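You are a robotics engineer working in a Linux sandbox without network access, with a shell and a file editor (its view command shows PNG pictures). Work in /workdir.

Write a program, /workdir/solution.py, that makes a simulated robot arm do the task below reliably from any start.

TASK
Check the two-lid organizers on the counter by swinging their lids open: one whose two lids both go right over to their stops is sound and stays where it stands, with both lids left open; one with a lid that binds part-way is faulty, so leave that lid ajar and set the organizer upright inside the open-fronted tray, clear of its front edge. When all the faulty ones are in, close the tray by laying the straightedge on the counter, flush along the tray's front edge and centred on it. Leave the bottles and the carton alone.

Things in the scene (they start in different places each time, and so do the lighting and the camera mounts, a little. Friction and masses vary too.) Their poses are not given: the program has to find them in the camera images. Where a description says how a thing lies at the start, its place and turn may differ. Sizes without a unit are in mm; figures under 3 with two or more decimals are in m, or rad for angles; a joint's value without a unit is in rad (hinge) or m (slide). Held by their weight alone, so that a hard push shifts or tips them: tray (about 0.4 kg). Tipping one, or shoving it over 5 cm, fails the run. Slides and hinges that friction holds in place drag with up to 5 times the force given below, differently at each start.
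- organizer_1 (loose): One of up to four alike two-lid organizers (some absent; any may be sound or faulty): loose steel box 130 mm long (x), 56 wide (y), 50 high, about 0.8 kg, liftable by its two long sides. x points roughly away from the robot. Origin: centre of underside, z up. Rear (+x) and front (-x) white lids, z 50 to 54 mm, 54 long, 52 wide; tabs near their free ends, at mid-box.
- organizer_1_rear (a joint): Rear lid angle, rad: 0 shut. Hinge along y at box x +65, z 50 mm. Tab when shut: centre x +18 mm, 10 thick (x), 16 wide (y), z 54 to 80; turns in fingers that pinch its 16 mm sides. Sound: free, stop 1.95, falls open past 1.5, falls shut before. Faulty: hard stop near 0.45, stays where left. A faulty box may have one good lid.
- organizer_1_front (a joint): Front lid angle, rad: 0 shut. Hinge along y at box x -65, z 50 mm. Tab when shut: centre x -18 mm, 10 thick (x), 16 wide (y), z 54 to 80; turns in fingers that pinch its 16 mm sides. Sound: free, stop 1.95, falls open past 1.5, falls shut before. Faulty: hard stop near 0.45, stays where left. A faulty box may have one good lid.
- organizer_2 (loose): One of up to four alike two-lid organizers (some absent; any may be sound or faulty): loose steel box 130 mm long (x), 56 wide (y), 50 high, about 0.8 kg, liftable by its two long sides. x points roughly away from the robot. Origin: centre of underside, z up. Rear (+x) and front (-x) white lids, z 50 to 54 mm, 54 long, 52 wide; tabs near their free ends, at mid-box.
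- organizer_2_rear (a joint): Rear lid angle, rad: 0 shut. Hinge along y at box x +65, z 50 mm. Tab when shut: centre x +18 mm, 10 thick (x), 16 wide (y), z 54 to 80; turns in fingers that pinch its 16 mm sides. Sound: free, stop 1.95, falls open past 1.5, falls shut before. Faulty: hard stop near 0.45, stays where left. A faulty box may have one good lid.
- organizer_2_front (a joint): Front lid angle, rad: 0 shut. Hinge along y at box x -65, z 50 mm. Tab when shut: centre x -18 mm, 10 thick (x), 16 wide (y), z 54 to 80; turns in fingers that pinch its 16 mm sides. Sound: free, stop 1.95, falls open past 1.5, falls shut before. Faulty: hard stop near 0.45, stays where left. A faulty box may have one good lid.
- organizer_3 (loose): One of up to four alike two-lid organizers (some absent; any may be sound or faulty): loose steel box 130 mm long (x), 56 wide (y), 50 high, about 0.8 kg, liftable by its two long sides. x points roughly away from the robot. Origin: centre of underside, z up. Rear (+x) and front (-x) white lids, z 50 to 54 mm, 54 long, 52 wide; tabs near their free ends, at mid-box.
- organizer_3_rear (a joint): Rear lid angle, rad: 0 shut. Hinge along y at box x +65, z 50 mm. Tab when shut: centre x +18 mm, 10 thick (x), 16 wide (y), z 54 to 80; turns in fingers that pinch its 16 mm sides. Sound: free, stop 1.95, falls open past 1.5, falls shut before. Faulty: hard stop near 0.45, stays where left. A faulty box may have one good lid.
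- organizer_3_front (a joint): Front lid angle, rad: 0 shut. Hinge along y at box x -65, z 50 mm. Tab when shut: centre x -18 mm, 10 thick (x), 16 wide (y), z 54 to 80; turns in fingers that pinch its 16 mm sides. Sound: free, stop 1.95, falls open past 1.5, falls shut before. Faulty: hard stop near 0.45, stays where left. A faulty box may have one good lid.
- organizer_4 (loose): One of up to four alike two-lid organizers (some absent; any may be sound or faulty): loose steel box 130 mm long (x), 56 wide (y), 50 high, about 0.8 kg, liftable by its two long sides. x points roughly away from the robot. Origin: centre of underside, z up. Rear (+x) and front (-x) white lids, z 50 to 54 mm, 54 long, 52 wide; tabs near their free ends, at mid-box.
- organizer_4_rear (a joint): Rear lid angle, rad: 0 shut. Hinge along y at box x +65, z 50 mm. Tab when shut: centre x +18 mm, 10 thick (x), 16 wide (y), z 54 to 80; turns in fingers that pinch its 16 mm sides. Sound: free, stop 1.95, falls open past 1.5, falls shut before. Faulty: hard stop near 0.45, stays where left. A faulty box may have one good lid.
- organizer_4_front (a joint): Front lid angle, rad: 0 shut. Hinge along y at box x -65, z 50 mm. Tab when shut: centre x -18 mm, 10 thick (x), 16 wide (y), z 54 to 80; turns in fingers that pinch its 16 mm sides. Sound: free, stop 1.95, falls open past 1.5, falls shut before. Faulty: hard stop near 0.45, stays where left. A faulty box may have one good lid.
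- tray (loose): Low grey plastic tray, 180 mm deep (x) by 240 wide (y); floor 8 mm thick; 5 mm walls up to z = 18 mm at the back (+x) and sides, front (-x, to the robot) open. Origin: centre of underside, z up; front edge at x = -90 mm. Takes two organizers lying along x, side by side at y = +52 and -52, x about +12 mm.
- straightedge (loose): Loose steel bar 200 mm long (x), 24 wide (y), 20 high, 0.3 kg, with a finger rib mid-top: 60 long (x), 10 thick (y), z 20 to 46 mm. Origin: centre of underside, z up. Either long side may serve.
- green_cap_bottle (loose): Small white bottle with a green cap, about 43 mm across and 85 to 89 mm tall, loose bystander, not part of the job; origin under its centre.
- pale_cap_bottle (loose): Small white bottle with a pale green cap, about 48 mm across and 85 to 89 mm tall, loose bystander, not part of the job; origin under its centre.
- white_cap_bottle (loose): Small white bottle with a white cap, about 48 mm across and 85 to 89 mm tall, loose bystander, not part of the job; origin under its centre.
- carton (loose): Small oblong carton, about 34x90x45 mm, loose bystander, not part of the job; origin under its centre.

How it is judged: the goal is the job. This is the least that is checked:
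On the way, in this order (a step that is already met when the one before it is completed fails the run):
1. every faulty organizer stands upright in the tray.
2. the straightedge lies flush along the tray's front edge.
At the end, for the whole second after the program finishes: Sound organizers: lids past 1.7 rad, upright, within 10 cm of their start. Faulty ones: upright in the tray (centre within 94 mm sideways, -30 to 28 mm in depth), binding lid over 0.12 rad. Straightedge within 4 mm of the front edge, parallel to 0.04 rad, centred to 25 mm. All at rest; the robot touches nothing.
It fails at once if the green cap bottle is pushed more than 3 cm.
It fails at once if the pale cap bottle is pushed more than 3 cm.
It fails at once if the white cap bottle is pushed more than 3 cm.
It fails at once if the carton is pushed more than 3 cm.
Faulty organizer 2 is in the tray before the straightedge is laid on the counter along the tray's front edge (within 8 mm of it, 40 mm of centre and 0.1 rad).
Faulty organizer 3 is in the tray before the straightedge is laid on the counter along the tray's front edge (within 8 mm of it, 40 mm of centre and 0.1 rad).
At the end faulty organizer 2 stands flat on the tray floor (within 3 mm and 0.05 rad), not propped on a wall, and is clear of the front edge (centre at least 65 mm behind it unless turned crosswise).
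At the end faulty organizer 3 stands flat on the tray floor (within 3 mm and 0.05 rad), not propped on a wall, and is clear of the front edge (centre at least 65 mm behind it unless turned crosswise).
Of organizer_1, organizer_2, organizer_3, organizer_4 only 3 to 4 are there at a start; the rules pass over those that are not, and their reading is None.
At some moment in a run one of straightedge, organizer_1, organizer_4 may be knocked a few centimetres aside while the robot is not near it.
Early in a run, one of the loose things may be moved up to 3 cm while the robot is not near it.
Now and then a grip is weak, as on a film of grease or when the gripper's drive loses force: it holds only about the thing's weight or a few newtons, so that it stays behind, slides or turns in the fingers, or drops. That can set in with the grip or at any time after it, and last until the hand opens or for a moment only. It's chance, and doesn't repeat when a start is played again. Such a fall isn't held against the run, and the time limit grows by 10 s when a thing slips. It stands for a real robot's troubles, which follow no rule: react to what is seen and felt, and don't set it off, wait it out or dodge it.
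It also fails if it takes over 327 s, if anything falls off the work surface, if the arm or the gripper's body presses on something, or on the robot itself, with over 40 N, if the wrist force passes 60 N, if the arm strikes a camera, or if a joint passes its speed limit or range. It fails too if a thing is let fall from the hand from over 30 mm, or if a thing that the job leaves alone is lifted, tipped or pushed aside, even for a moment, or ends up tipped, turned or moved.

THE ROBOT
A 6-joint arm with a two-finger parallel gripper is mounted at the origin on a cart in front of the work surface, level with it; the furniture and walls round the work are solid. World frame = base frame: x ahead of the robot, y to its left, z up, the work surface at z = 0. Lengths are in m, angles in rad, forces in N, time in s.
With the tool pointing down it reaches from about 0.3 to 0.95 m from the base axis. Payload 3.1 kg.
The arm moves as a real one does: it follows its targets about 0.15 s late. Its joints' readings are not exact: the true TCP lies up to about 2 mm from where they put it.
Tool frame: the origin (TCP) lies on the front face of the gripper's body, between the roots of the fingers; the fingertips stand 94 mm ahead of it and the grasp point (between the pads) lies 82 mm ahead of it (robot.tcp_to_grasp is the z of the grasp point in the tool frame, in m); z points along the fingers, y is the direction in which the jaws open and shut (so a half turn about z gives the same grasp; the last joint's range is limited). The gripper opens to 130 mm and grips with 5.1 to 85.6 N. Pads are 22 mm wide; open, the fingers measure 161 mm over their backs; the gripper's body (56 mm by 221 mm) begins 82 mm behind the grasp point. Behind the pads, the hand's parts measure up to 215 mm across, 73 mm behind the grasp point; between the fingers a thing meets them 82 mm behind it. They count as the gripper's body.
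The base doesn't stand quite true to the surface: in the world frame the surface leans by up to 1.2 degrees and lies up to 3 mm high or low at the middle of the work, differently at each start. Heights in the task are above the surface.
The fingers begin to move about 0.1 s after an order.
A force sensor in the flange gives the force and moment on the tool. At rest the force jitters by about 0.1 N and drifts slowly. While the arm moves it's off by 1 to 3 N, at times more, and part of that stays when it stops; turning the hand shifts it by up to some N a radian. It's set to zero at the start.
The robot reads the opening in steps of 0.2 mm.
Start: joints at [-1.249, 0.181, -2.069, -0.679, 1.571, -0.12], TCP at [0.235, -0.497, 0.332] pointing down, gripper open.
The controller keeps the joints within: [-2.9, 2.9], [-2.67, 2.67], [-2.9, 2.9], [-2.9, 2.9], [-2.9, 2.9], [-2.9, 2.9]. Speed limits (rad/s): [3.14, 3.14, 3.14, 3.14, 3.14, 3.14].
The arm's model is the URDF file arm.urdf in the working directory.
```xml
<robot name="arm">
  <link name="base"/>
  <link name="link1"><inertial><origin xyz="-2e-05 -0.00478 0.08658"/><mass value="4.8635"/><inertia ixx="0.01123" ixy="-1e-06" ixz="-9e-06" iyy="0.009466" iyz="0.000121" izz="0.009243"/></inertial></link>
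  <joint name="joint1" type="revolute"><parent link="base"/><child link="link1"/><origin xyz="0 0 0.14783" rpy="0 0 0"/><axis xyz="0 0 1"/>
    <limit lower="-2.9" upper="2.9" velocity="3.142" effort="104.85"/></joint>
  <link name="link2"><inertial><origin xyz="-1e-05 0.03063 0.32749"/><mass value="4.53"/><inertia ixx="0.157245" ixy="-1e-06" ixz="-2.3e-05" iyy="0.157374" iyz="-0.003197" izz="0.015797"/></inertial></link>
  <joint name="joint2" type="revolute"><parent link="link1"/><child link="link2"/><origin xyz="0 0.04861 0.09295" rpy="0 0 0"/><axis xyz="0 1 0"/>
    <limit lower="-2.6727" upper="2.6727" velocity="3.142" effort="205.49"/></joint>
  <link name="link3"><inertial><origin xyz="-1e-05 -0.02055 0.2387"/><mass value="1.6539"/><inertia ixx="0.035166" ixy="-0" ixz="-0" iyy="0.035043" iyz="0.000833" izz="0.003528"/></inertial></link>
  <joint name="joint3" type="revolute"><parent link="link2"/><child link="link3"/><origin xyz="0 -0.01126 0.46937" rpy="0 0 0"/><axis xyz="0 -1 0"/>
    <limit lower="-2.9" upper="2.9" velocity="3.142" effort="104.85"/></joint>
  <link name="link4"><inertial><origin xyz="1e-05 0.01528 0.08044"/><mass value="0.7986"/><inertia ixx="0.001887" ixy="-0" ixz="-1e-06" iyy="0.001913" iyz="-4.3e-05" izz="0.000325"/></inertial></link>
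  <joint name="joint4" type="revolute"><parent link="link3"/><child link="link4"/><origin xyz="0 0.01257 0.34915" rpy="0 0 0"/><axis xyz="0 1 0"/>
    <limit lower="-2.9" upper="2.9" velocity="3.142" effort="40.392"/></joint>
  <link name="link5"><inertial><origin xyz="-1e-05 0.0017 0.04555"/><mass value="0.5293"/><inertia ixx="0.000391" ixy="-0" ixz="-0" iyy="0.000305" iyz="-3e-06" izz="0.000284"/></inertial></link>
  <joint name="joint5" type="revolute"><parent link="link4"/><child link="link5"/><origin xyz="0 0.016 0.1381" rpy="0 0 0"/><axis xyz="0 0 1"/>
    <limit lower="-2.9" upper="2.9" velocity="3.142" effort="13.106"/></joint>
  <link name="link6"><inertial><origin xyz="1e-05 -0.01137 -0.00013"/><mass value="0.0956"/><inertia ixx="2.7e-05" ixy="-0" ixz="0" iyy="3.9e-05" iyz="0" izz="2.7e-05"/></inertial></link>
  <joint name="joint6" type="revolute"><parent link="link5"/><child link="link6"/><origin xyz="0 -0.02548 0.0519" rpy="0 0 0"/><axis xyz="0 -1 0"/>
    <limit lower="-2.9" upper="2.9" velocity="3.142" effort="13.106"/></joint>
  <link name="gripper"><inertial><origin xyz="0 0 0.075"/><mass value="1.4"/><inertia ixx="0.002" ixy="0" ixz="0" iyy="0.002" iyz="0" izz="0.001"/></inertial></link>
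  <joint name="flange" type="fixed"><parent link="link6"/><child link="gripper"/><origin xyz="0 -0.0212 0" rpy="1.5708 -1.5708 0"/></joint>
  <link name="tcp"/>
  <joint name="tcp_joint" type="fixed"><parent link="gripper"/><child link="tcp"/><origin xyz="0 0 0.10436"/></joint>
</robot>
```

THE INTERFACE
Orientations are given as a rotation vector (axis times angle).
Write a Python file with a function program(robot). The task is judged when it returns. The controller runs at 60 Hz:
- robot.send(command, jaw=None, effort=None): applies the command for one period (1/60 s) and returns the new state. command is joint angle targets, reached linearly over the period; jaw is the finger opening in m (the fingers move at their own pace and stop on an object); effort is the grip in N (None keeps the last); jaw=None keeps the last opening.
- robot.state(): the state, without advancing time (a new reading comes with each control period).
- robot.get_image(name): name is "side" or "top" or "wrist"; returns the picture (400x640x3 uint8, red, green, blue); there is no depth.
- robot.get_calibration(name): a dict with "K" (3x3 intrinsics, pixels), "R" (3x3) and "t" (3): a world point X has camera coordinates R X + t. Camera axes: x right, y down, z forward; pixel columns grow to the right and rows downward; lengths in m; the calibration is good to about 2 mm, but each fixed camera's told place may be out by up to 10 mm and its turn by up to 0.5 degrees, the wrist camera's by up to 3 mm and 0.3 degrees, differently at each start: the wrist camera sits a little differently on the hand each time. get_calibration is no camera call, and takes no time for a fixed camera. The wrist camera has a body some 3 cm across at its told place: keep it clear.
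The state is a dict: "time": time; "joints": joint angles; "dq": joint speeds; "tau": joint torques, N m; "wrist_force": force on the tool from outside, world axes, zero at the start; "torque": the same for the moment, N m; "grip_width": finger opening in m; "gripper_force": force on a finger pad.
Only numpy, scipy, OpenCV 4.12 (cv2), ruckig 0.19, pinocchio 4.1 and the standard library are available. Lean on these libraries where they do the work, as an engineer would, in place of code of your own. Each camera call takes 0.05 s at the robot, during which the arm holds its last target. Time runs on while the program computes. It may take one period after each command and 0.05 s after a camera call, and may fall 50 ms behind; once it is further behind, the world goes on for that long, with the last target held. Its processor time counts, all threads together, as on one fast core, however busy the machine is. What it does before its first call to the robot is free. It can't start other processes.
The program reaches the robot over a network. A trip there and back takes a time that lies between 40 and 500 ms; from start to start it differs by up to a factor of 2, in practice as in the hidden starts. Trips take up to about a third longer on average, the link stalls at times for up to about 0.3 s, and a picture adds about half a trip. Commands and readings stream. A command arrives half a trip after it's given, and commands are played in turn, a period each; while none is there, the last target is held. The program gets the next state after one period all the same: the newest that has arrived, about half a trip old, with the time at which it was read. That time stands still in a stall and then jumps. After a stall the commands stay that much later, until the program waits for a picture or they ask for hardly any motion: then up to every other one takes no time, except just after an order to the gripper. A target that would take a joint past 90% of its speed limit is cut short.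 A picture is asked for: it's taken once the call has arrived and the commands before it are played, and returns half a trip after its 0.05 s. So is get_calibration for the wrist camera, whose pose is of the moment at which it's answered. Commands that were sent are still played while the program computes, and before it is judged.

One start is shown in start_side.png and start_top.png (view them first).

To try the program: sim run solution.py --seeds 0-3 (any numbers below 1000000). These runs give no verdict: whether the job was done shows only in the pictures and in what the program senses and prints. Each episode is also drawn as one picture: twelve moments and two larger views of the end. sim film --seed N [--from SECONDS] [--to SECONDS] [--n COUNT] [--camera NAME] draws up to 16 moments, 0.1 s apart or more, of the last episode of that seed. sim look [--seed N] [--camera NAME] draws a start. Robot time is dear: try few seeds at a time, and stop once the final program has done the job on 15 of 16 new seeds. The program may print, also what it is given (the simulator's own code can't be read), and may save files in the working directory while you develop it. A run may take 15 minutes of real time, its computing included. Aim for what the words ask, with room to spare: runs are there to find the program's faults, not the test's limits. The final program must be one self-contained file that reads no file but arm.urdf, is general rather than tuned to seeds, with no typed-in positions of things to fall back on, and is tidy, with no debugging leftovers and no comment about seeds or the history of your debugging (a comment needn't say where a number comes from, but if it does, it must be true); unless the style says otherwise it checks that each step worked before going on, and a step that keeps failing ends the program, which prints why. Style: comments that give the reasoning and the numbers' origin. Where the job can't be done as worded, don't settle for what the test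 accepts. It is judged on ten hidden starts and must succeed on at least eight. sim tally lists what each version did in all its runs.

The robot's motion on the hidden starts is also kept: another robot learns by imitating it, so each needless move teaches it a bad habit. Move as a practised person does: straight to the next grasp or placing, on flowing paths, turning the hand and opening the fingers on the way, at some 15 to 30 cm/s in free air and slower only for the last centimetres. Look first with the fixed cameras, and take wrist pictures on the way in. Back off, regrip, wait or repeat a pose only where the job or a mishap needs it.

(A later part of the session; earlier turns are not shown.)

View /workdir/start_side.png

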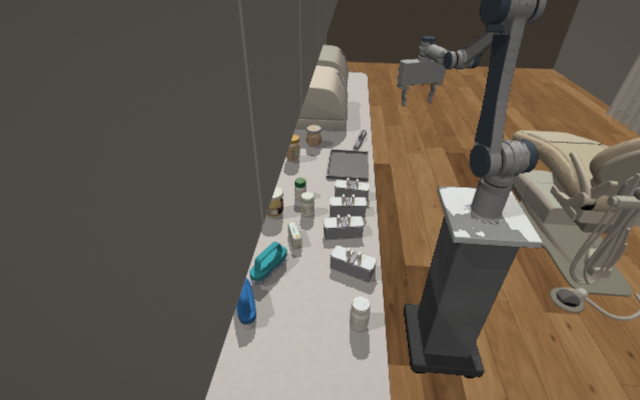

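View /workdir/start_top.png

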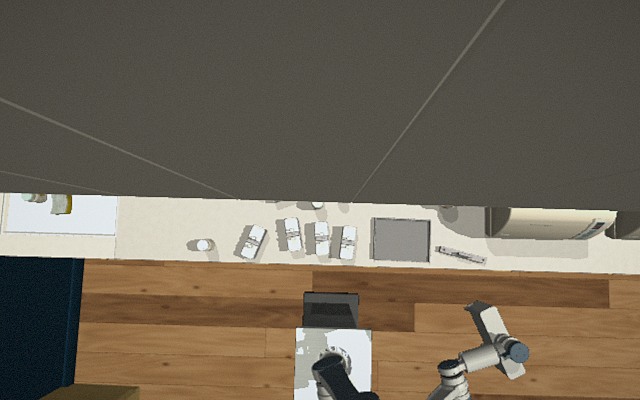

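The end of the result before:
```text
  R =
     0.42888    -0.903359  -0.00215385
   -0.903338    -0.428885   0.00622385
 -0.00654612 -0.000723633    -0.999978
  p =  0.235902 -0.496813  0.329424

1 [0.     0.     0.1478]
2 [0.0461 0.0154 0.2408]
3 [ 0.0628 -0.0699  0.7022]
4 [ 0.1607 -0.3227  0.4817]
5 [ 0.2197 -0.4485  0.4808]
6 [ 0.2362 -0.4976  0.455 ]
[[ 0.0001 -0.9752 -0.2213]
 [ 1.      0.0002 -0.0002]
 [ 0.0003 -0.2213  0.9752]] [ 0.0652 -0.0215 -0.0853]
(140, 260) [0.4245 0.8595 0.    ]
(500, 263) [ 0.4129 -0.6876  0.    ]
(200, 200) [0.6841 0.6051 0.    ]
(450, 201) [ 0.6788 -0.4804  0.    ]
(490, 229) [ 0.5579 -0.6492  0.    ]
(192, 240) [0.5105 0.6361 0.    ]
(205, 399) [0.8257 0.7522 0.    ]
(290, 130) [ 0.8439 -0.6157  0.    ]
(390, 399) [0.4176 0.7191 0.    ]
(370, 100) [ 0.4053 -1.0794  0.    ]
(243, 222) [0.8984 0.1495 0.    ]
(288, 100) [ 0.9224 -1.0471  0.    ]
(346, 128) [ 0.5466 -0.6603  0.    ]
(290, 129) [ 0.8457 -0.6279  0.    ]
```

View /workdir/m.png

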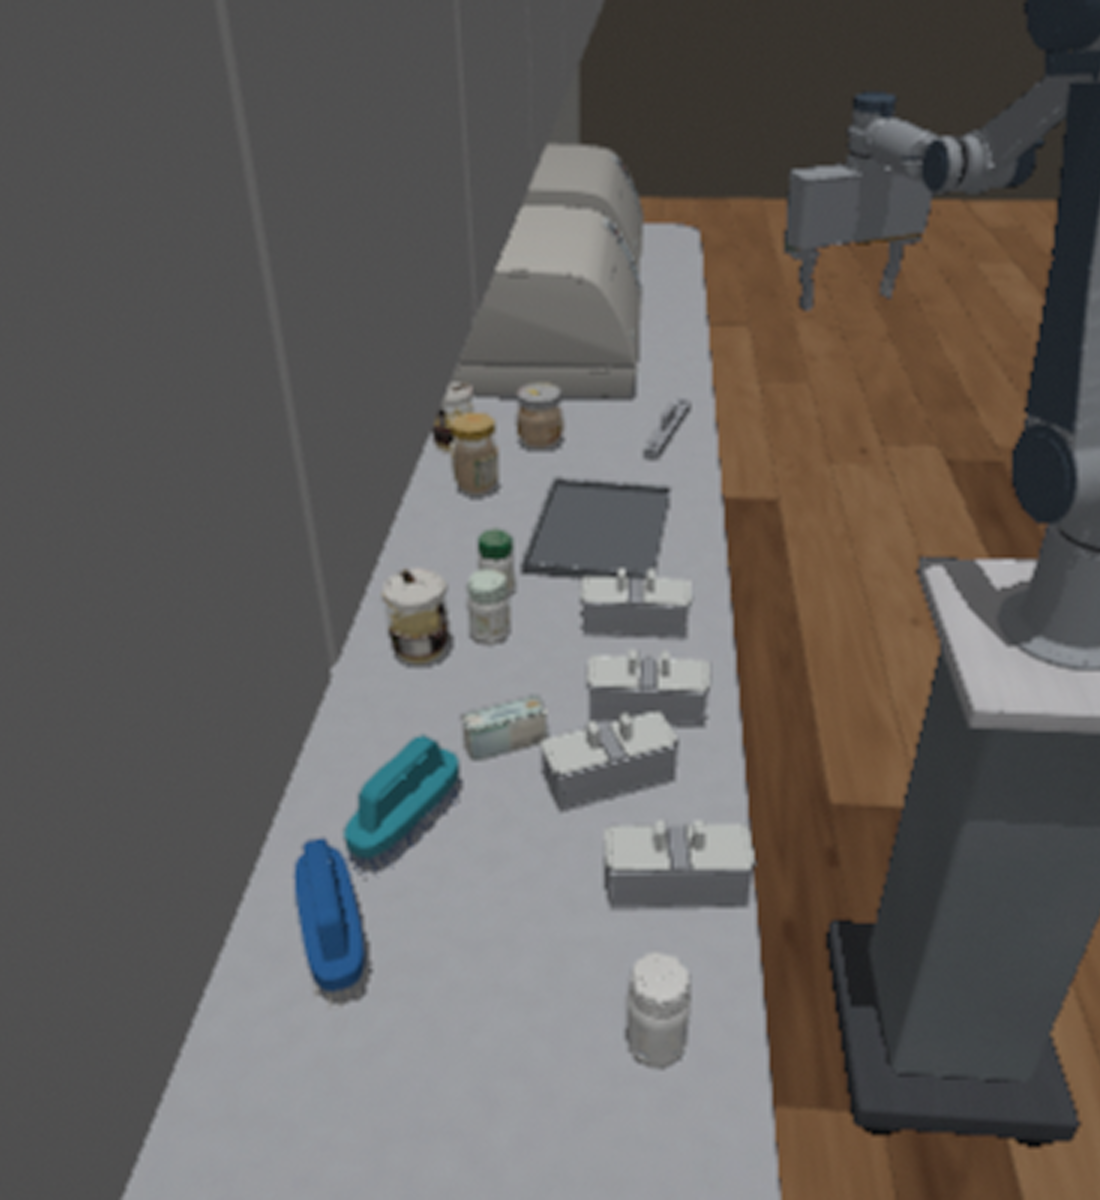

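```bash
cd /workdir; cat > p1.py <<'E'
import numpy as np, pickle, time, os, glob, pinocchio as pin
m=pin.buildModelFromUrdf('arm.urdf'); d=m.createData(); F=m.getFrameId('tcp')
def fk(q):
    pin.framesForwardKinematics(m,d,q); return d.oMf[F].copy()
def ik(p,yaw,q):
    c,s=np.cos(yaw),np.sin(yaw)
    T=pin.SE3(np.array([[c,s,0],[s,-c,0],[0,0,-1.]]),np.array(p,float)); q=q.copy()
    for i in range(50):
        e=pin.log6(fk(q).actInv(T)).vector
        if np.linalg.norm(e)<1e-7:break
        J=pin.computeFrameJacobian(m,d,q,F); dq=np.linalg.solve(J,e); q+=dq*min(1,.3/abs(dq).max())
    return q
def program(robot):
    D=[]; L=[]
    def shot(n):
        im=robot.get_image(n); s=robot.state(); c=robot.get_calibration(n); D.append((n,im,c,s))
    for n in ('side','top','wrist'): shot(n)
    q=robot.state()['joints'].copy()
    for p,yaw,jaw,T in [((.52,-.36,.27),0,.13,1.4),((.53,0,.24),0,.07,1.4),((.5,.25,.24),0,.036,1.2)]:
        q1=ik(p,yaw,q)
        for u in list(np.linspace(0,1,int(T*60)))+[1]*15:
            qq=q+(q1-q)*(10*u**3-15*u**4+6*u**5); L.append((qq,robot.send(qq,jaw=jaw)))
        q=q1; shot('wrist')
    shot('side')
    pickle.dump((D,L),open('d/s%02d.pkl'%len(glob.glob('d/s*.pkl')),'wb'))
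E
for s in 0 1 2 3 4 5 6 7; do sim run p1.py --seeds $s; done
cat > a1.py <<'E'
import numpy as np,pickle,cv2
from p1 import fk
np.set_printoptions(precision=4,suppress=True,linewidth=150)
rows=[]
for i in range(8):
    D,L=pickle.load(open(f'd/s{i:02d}.pkl','rb'))
    print(i,[round(x[3]['time'],2) for x in D])
    for n,im,c,s in D[2:6]:
        T=fk(s['joints']); Rc=c['R'].T; pc=-Rc@c['t']
        print(cv2.Rodrigues(T.rotation.T@Rc)[0].ravel(),T.rotation.T@(pc-T.translation),c['K'][[0,0,1],[0,2,2]],s['wrist_force'],s['grip_width'])
    rows.append(np.hstack([x[1][:300,:,::-1] for x in D[3:6]]))
cv2.imwrite('m.png',np.vstack(rows[:4]));cv2.imwrite('m2.png',np.vstack(rows[4:]))
E
python3 a1.py
```

View /workdir/m.png

View /workdir/m2.png

```text
seed 0: ran (7.96 s)
  peaks (forces smoothed over 0.04 s; joint_speed as a share of its limit): {'wrist_N': 2.47, 'joint_speed': 0.26}
seed 0 drawn, picture: /workdir/pics/film_2_0.png
1 run
seed 1: ran (8.09 s)
  peaks (forces smoothed over 0.04 s; joint_speed as a share of its limit): {'wrist_N': 3.12, 'joint_speed': 0.26}
seed 1 drawn, picture: /workdir/pics/film_3_1.png
1 run
seed 2: ran (7.61 s)
  peaks (forces smoothed over 0.04 s; joint_speed as a share of its limit): {'wrist_N': 2.55, 'joint_speed': 0.26}
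seed 2 drawn, picture: /workdir/pics/film_4_2.png
1 run
seed 3: ran (7.78 s)
  peaks (forces smoothed over 0.04 s; joint_speed as a share of its limit): {'wrist_N': 2.7, 'joint_speed': 0.26}
seed 3 drawn, picture: /workdir/pics/film_5_3.png
1 run
seed 4: ran (7.73 s)
  peaks (forces smoothed over 0.04 s; joint_speed as a share of its limit): {'wrist_N': 2.26, 'joint_speed': 0.26}
seed 4 drawn, picture: /workdir/pics/film_6_4.png
1 run
seed 5: ran (7.69 s)
  peaks (forces smoothed over 0.04 s; joint_speed as a share of its limit): {'wrist_N': 2.78, 'joint_speed': 0.26}
seed 5 drawn, picture: /workdir/pics/film_7_5.png
1 run
seed 6: ran (7.62 s)
  peaks (forces smoothed over 0.04 s; joint_speed as a share of its limit): {'wrist_N': 4.44, 'joint_speed': 0.26}
seed 6 drawn, picture: /workdir/pics/film_8_6.png
1 run
seed 7: ran (7.95 s)
  peaks (forces smoothed over 0.04 s; joint_speed as a share of its limit): {'wrist_N': 2.79, 'joint_speed': 0.27}
seed 7 drawn, picture: /workdir/pics/film_9_7.png
1 run
0 [0.16, 0.38, 0.59, 2.56, 4.52, 6.29, 6.61]
[-0.175  -0.1754  1.5635] [ 0.0652 -0.0215 -0.0853] [313.212  322.7973 199.2188] [-0.1708  0.0203 -0.1274] 0.130455
[-0.1753 -0.1753  1.5635] [ 0.0652 -0.0215 -0.0853] [313.212  322.7973 199.2188] [-9.7815 -3.6441 -0.5721] 0.130065
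[-0.1752 -0.1753  1.5635] [ 0.0652 -0.0215 -0.0853] [313.212  322.7973 199.2188] [-9.4748 -3.9086 -0.9761] 0.070005
[-0.1753 -0.1754  1.5636] [ 0.0653 -0.0215 -0.0852] [313.212  322.7973 199.2188] [-9.3876 -3.5968 -0.8363] 0.036074999999999996
1 [0.16, 0.39, 0.6, 2.61, 4.58, 6.38, 6.74]
[-0.175  -0.1754  1.5635] [ 0.0652 -0.0215 -0.0853] [313.212  322.7973 199.2188] [-0.0654 -0.0493  0.0714] 0.130455
[-0.1777 -0.1753  1.5649] [ 0.0647 -0.0206 -0.0851] [313.212  322.7973 199.2188] [ 2.28    7.3918 -0.1122] 0.130065
[-0.1757 -0.1749  1.5636] [ 0.0652 -0.0215 -0.0853] [313.212  322.7973 199.2188] [ 2.3602  6.5072 -0.1958] 0.070005
[-0.1753 -0.1752  1.5637] [ 0.0653 -0.0215 -0.0852] [313.212  322.7973 199.2188] [ 1.5697  6.6711 -0.3157] 0.036074999999999996
2 [0.12, 0.3, 0.47, 2.38, 4.29, 6.01, 6.27]
[-0.175  -0.1754  1.5635] [ 0.0652 -0.0215 -0.0853] [313.212  322.7973 199.2188] [ 0.154  -0.2192 -0.0807] 0.130455
[-0.1752 -0.1753  1.5635] [ 0.0652 -0.0215 -0.0853] [313.212  322.7973 199.2188] [-0.9734  2.0282  0.3234] 0.130065
[-0.1751 -0.1753  1.5635] [ 0.0652 -0.0215 -0.0853] [313.212  322.7973 199.2188] [0.4677 1.7937 0.3166] 0.070005
[-0.1752 -0.1754  1.5636] [ 0.0653 -0.0215 -0.0852] [313.212  322.7973 199.2188] [-0.4256  1.938   0.6215] 0.036074999999999996
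3 [0.14, 0.33, 0.53, 2.47, 4.39, 6.16, 6.43]
[-0.175  -0.1754  1.5635] [ 0.0652 -0.0215 -0.0853] [313.212  322.7973 199.2188] [-0.1565 -0.1309  0.0808] 0.130455
[-0.1751 -0.1753  1.5635] [ 0.0653 -0.0215 -0.0853] [313.212  322.7973 199.2188] [-2.7013 -0.0233 -0.924 ] 0.130065
[-0.1751 -0.1753  1.5635] [ 0.0652 -0.0215 -0.0853] [313.212  322.7973 199.2188] [-2.3285 -0.4149 -0.3996] 0.070005
[-0.1751 -0.1755  1.5646] [ 0.0656 -0.021  -0.0852] [313.212  322.7973 199.2188] [-1.9218  0.2368 -0.7612] 0.036074999999999996
4 [0.14, 0.32, 0.49, 2.41, 4.42, 6.13, 6.39]
[-0.175  -0.1754  1.5635] [ 0.0652 -0.0215 -0.0853] [313.212  322.7973 199.2188] [0.0599 0.1724 0.1382] 0.130455
[-0.1804 -0.175   1.5648] [ 0.0647 -0.0206 -0.085 ] [313.212  322.7973 199.2188] [ 4.5528 -1.2155  0.2762] 0.130065
[-0.1741 -0.1762  1.5635] [ 0.0652 -0.0215 -0.0853] [313.212  322.7973 199.2188] [ 5.1845 -1.9558  0.0982] 0.070005
[-0.1753 -0.1752  1.5637] [ 0.0653 -0.0215 -0.0852] [313.212  322.7973 199.2188] [ 5.1148 -1.4979 -0.2397] 0.036074999999999996
5 [0.13, 0.32, 0.51, 2.42, 4.36, 6.08, 6.35]
[-0.175  -0.1754  1.5635] [ 0.0652 -0.0215 -0.0853] [313.212  322.7973 199.2188] [0.2136 0.062  0.0879] 0.130455
[-0.1752 -0.1752  1.5636] [ 0.0653 -0.0215 -0.0853] [313.212  322.7973 199.2188] [-2.6181 -3.5595  0.4433] 0.130065
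[-0.1751 -0.1754  1.5635] [ 0.0652 -0.0215 -0.0853] [313.212  322.7973 199.2188] [-2.2252 -3.7733  0.32  ] 0.070005
[-0.1753 -0.1754  1.5636] [ 0.0653 -0.0215 -0.0852] [313.212  322.7973 199.2188] [-1.7073 -3.4292  0.426 ] 0.036074999999999996
6 [0.12, 0.28, 0.44, 2.43, 4.35, 6.05, 6.28]
[-0.175  -0.1754  1.5635] [ 0.0652 -0.0215 -0.0853] [313.212  322.7973 199.2188] [-0.0714  0.0395 -0.0247] 0.130455
[-0.1763 -0.1752  1.5633] [ 0.0652 -0.0214 -0.0852] [313.212  322.7973 199.2188] [-6.4409 -1.0931 -0.0574] 0.130065
[-0.1752 -0.1753  1.5636] [ 0.0652 -0.0215 -0.0853] [313.212  322.7973 199.2188] [-5.8909 -1.1867  0.1263] 0.070005
[-0.1752 -0.1754  1.5636] [ 0.0653 -0.0215 -0.0852] [313.212  322.7973 199.2188] [-6.1395 -0.9475 -0.1322] 0.036074999999999996
7 [0.16, 0.36, 0.56, 2.53, 4.5, 6.28, 6.6]
[-0.175  -0.1754  1.5635] [ 0.0652 -0.0215 -0.0853] [313.212  322.7973 199.2188] [0.0403 0.4638 0.329 ] 0.130455
[-0.1752 -0.1752  1.5636] [ 0.0653 -0.0215 -0.0853] [313.212  322.7973 199.2188] [-3.3162  2.0187  0.1219] 0.130065
[-0.1751 -0.1753  1.5635] [ 0.0652 -0.0215 -0.0853] [313.212  322.7973 199.2188] [-2.8803  1.3978  0.1169] 0.070005
[-0.1753 -0.1754  1.5636] [ 0.0653 -0.0215 -0.0852] [313.212  322.7973 199.2188] [-3.094   1.7445  0.5351] 0.036074999999999996
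```

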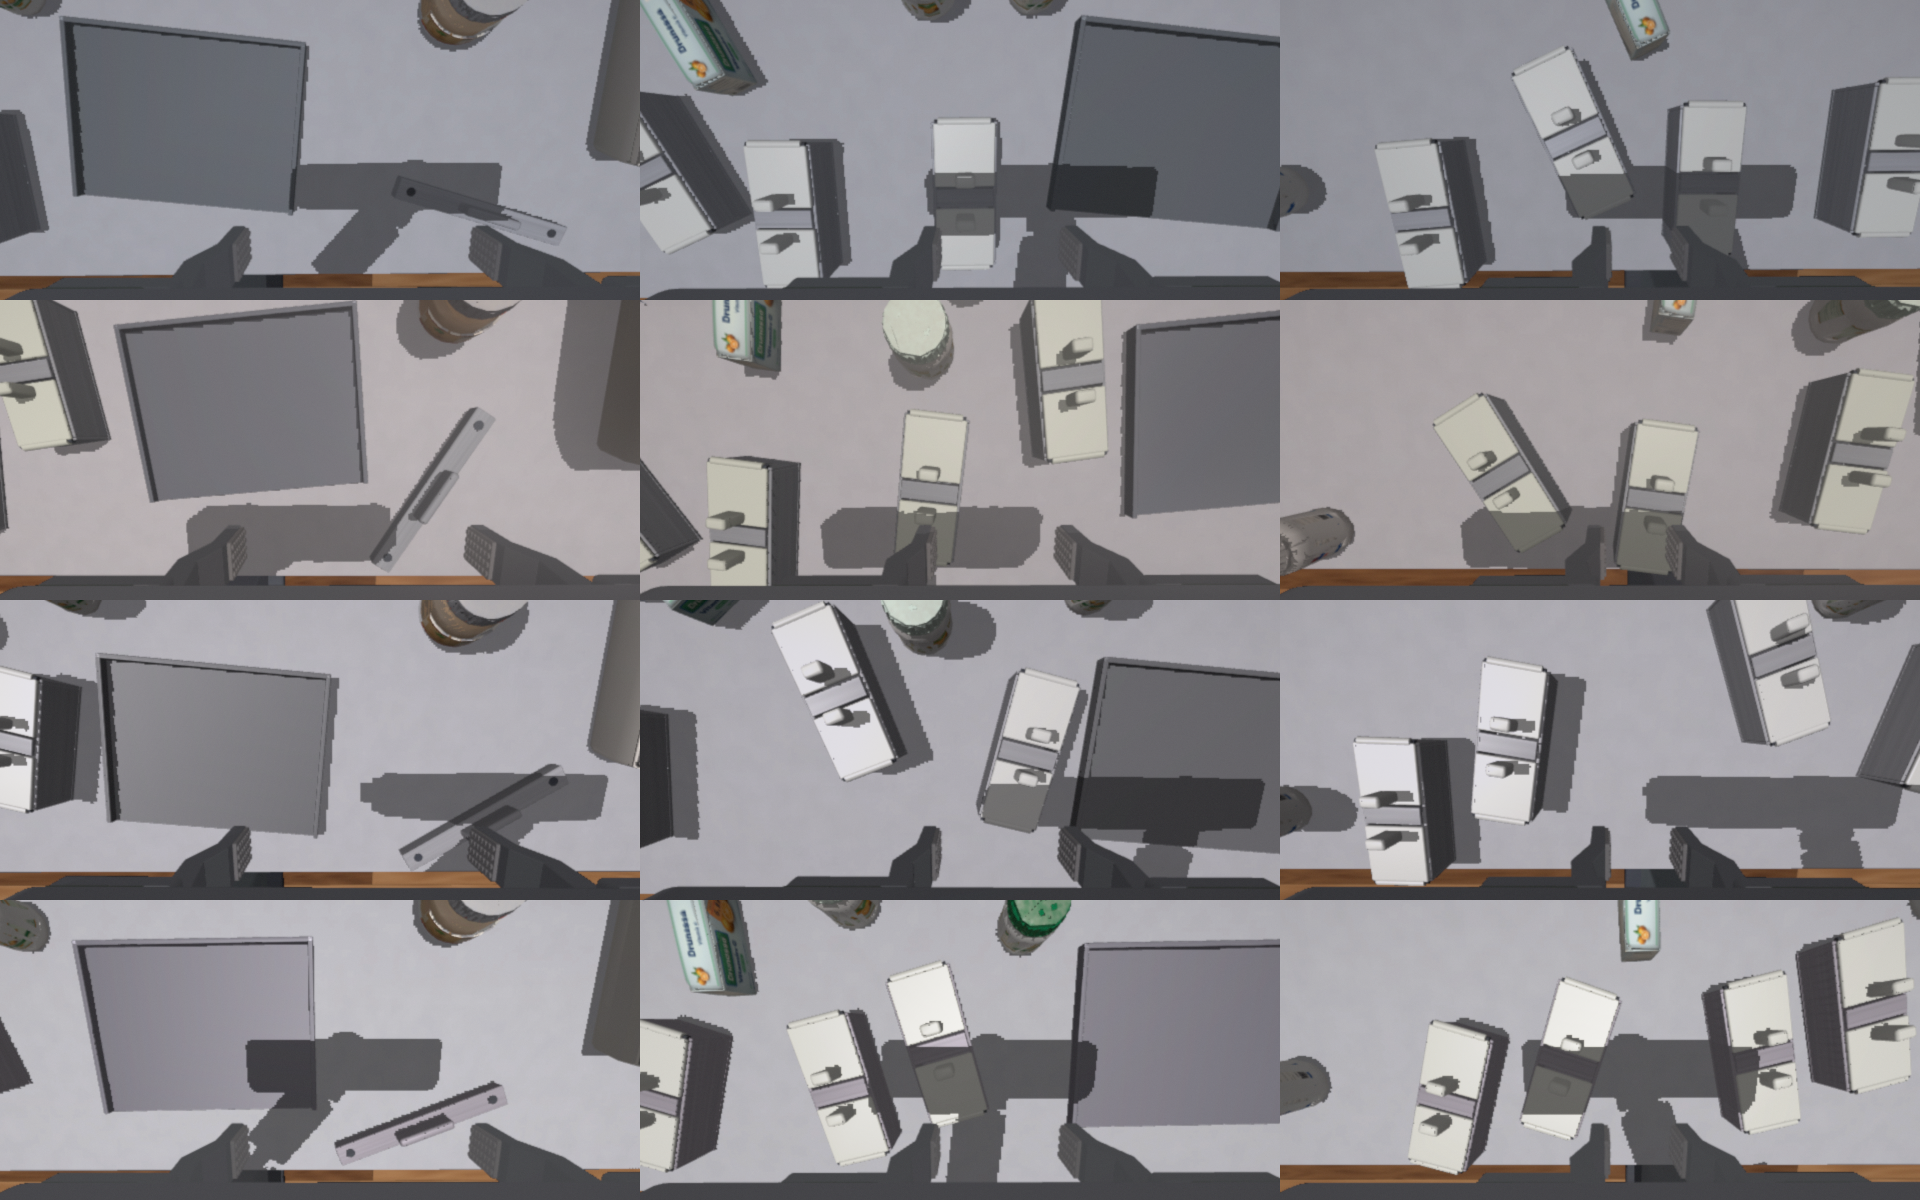

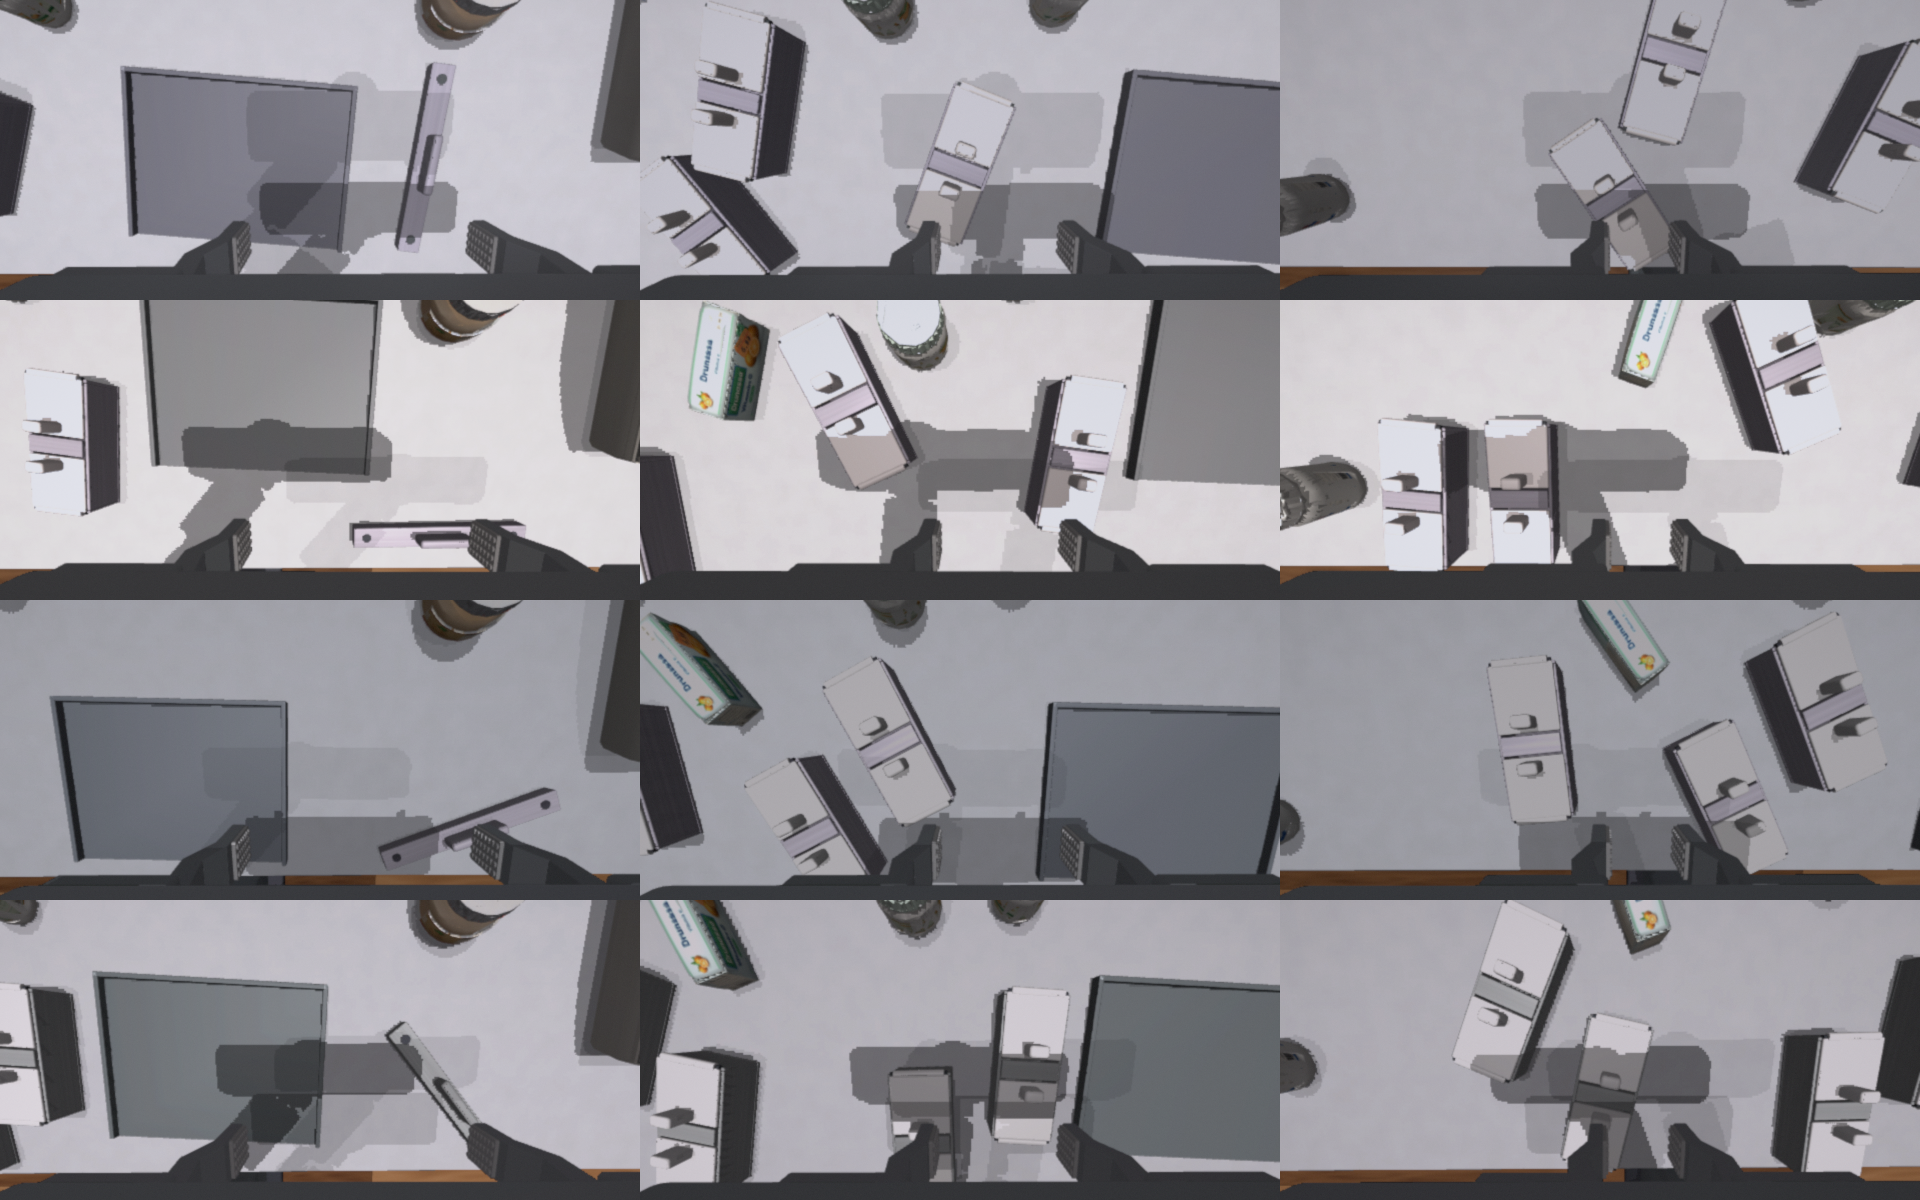

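```bash
cd /workdir; cat > a2.py <<'E'
import numpy as np,pickle,cv2
def G(i,k): return pickle.load(open(f'd/s{i:02d}.pkl','rb'))[0][k][1][:,:,::-1]
z=lambda a,f: cv2.resize(a,None,fx=f,fy=f,interpolation=cv2.INTER_CUBIC)
cv2.imwrite('m.png',np.vstack([np.hstack([z(G(2,5)[40:240,60:310],4),z(G(4,4)[60:260,180:430],4)]),np.hstack([z(G(6,5)[40:240,160:410],4),z(G(3,3)[100:300,290:540],4)])]))
cv2.imwrite('m2.png',np.vstack([np.hstack([z(G(i,k)[210:300,x:x+w],4) for k,x,w in((2,160,110),(2,450,110),(3,160,110),(3,450,110))]) for i in range(4)]))
E
python3 a2.py
```

View /workdir/m.png

View /workdir/m2.png

View /workdir/pics/film_2_0.png

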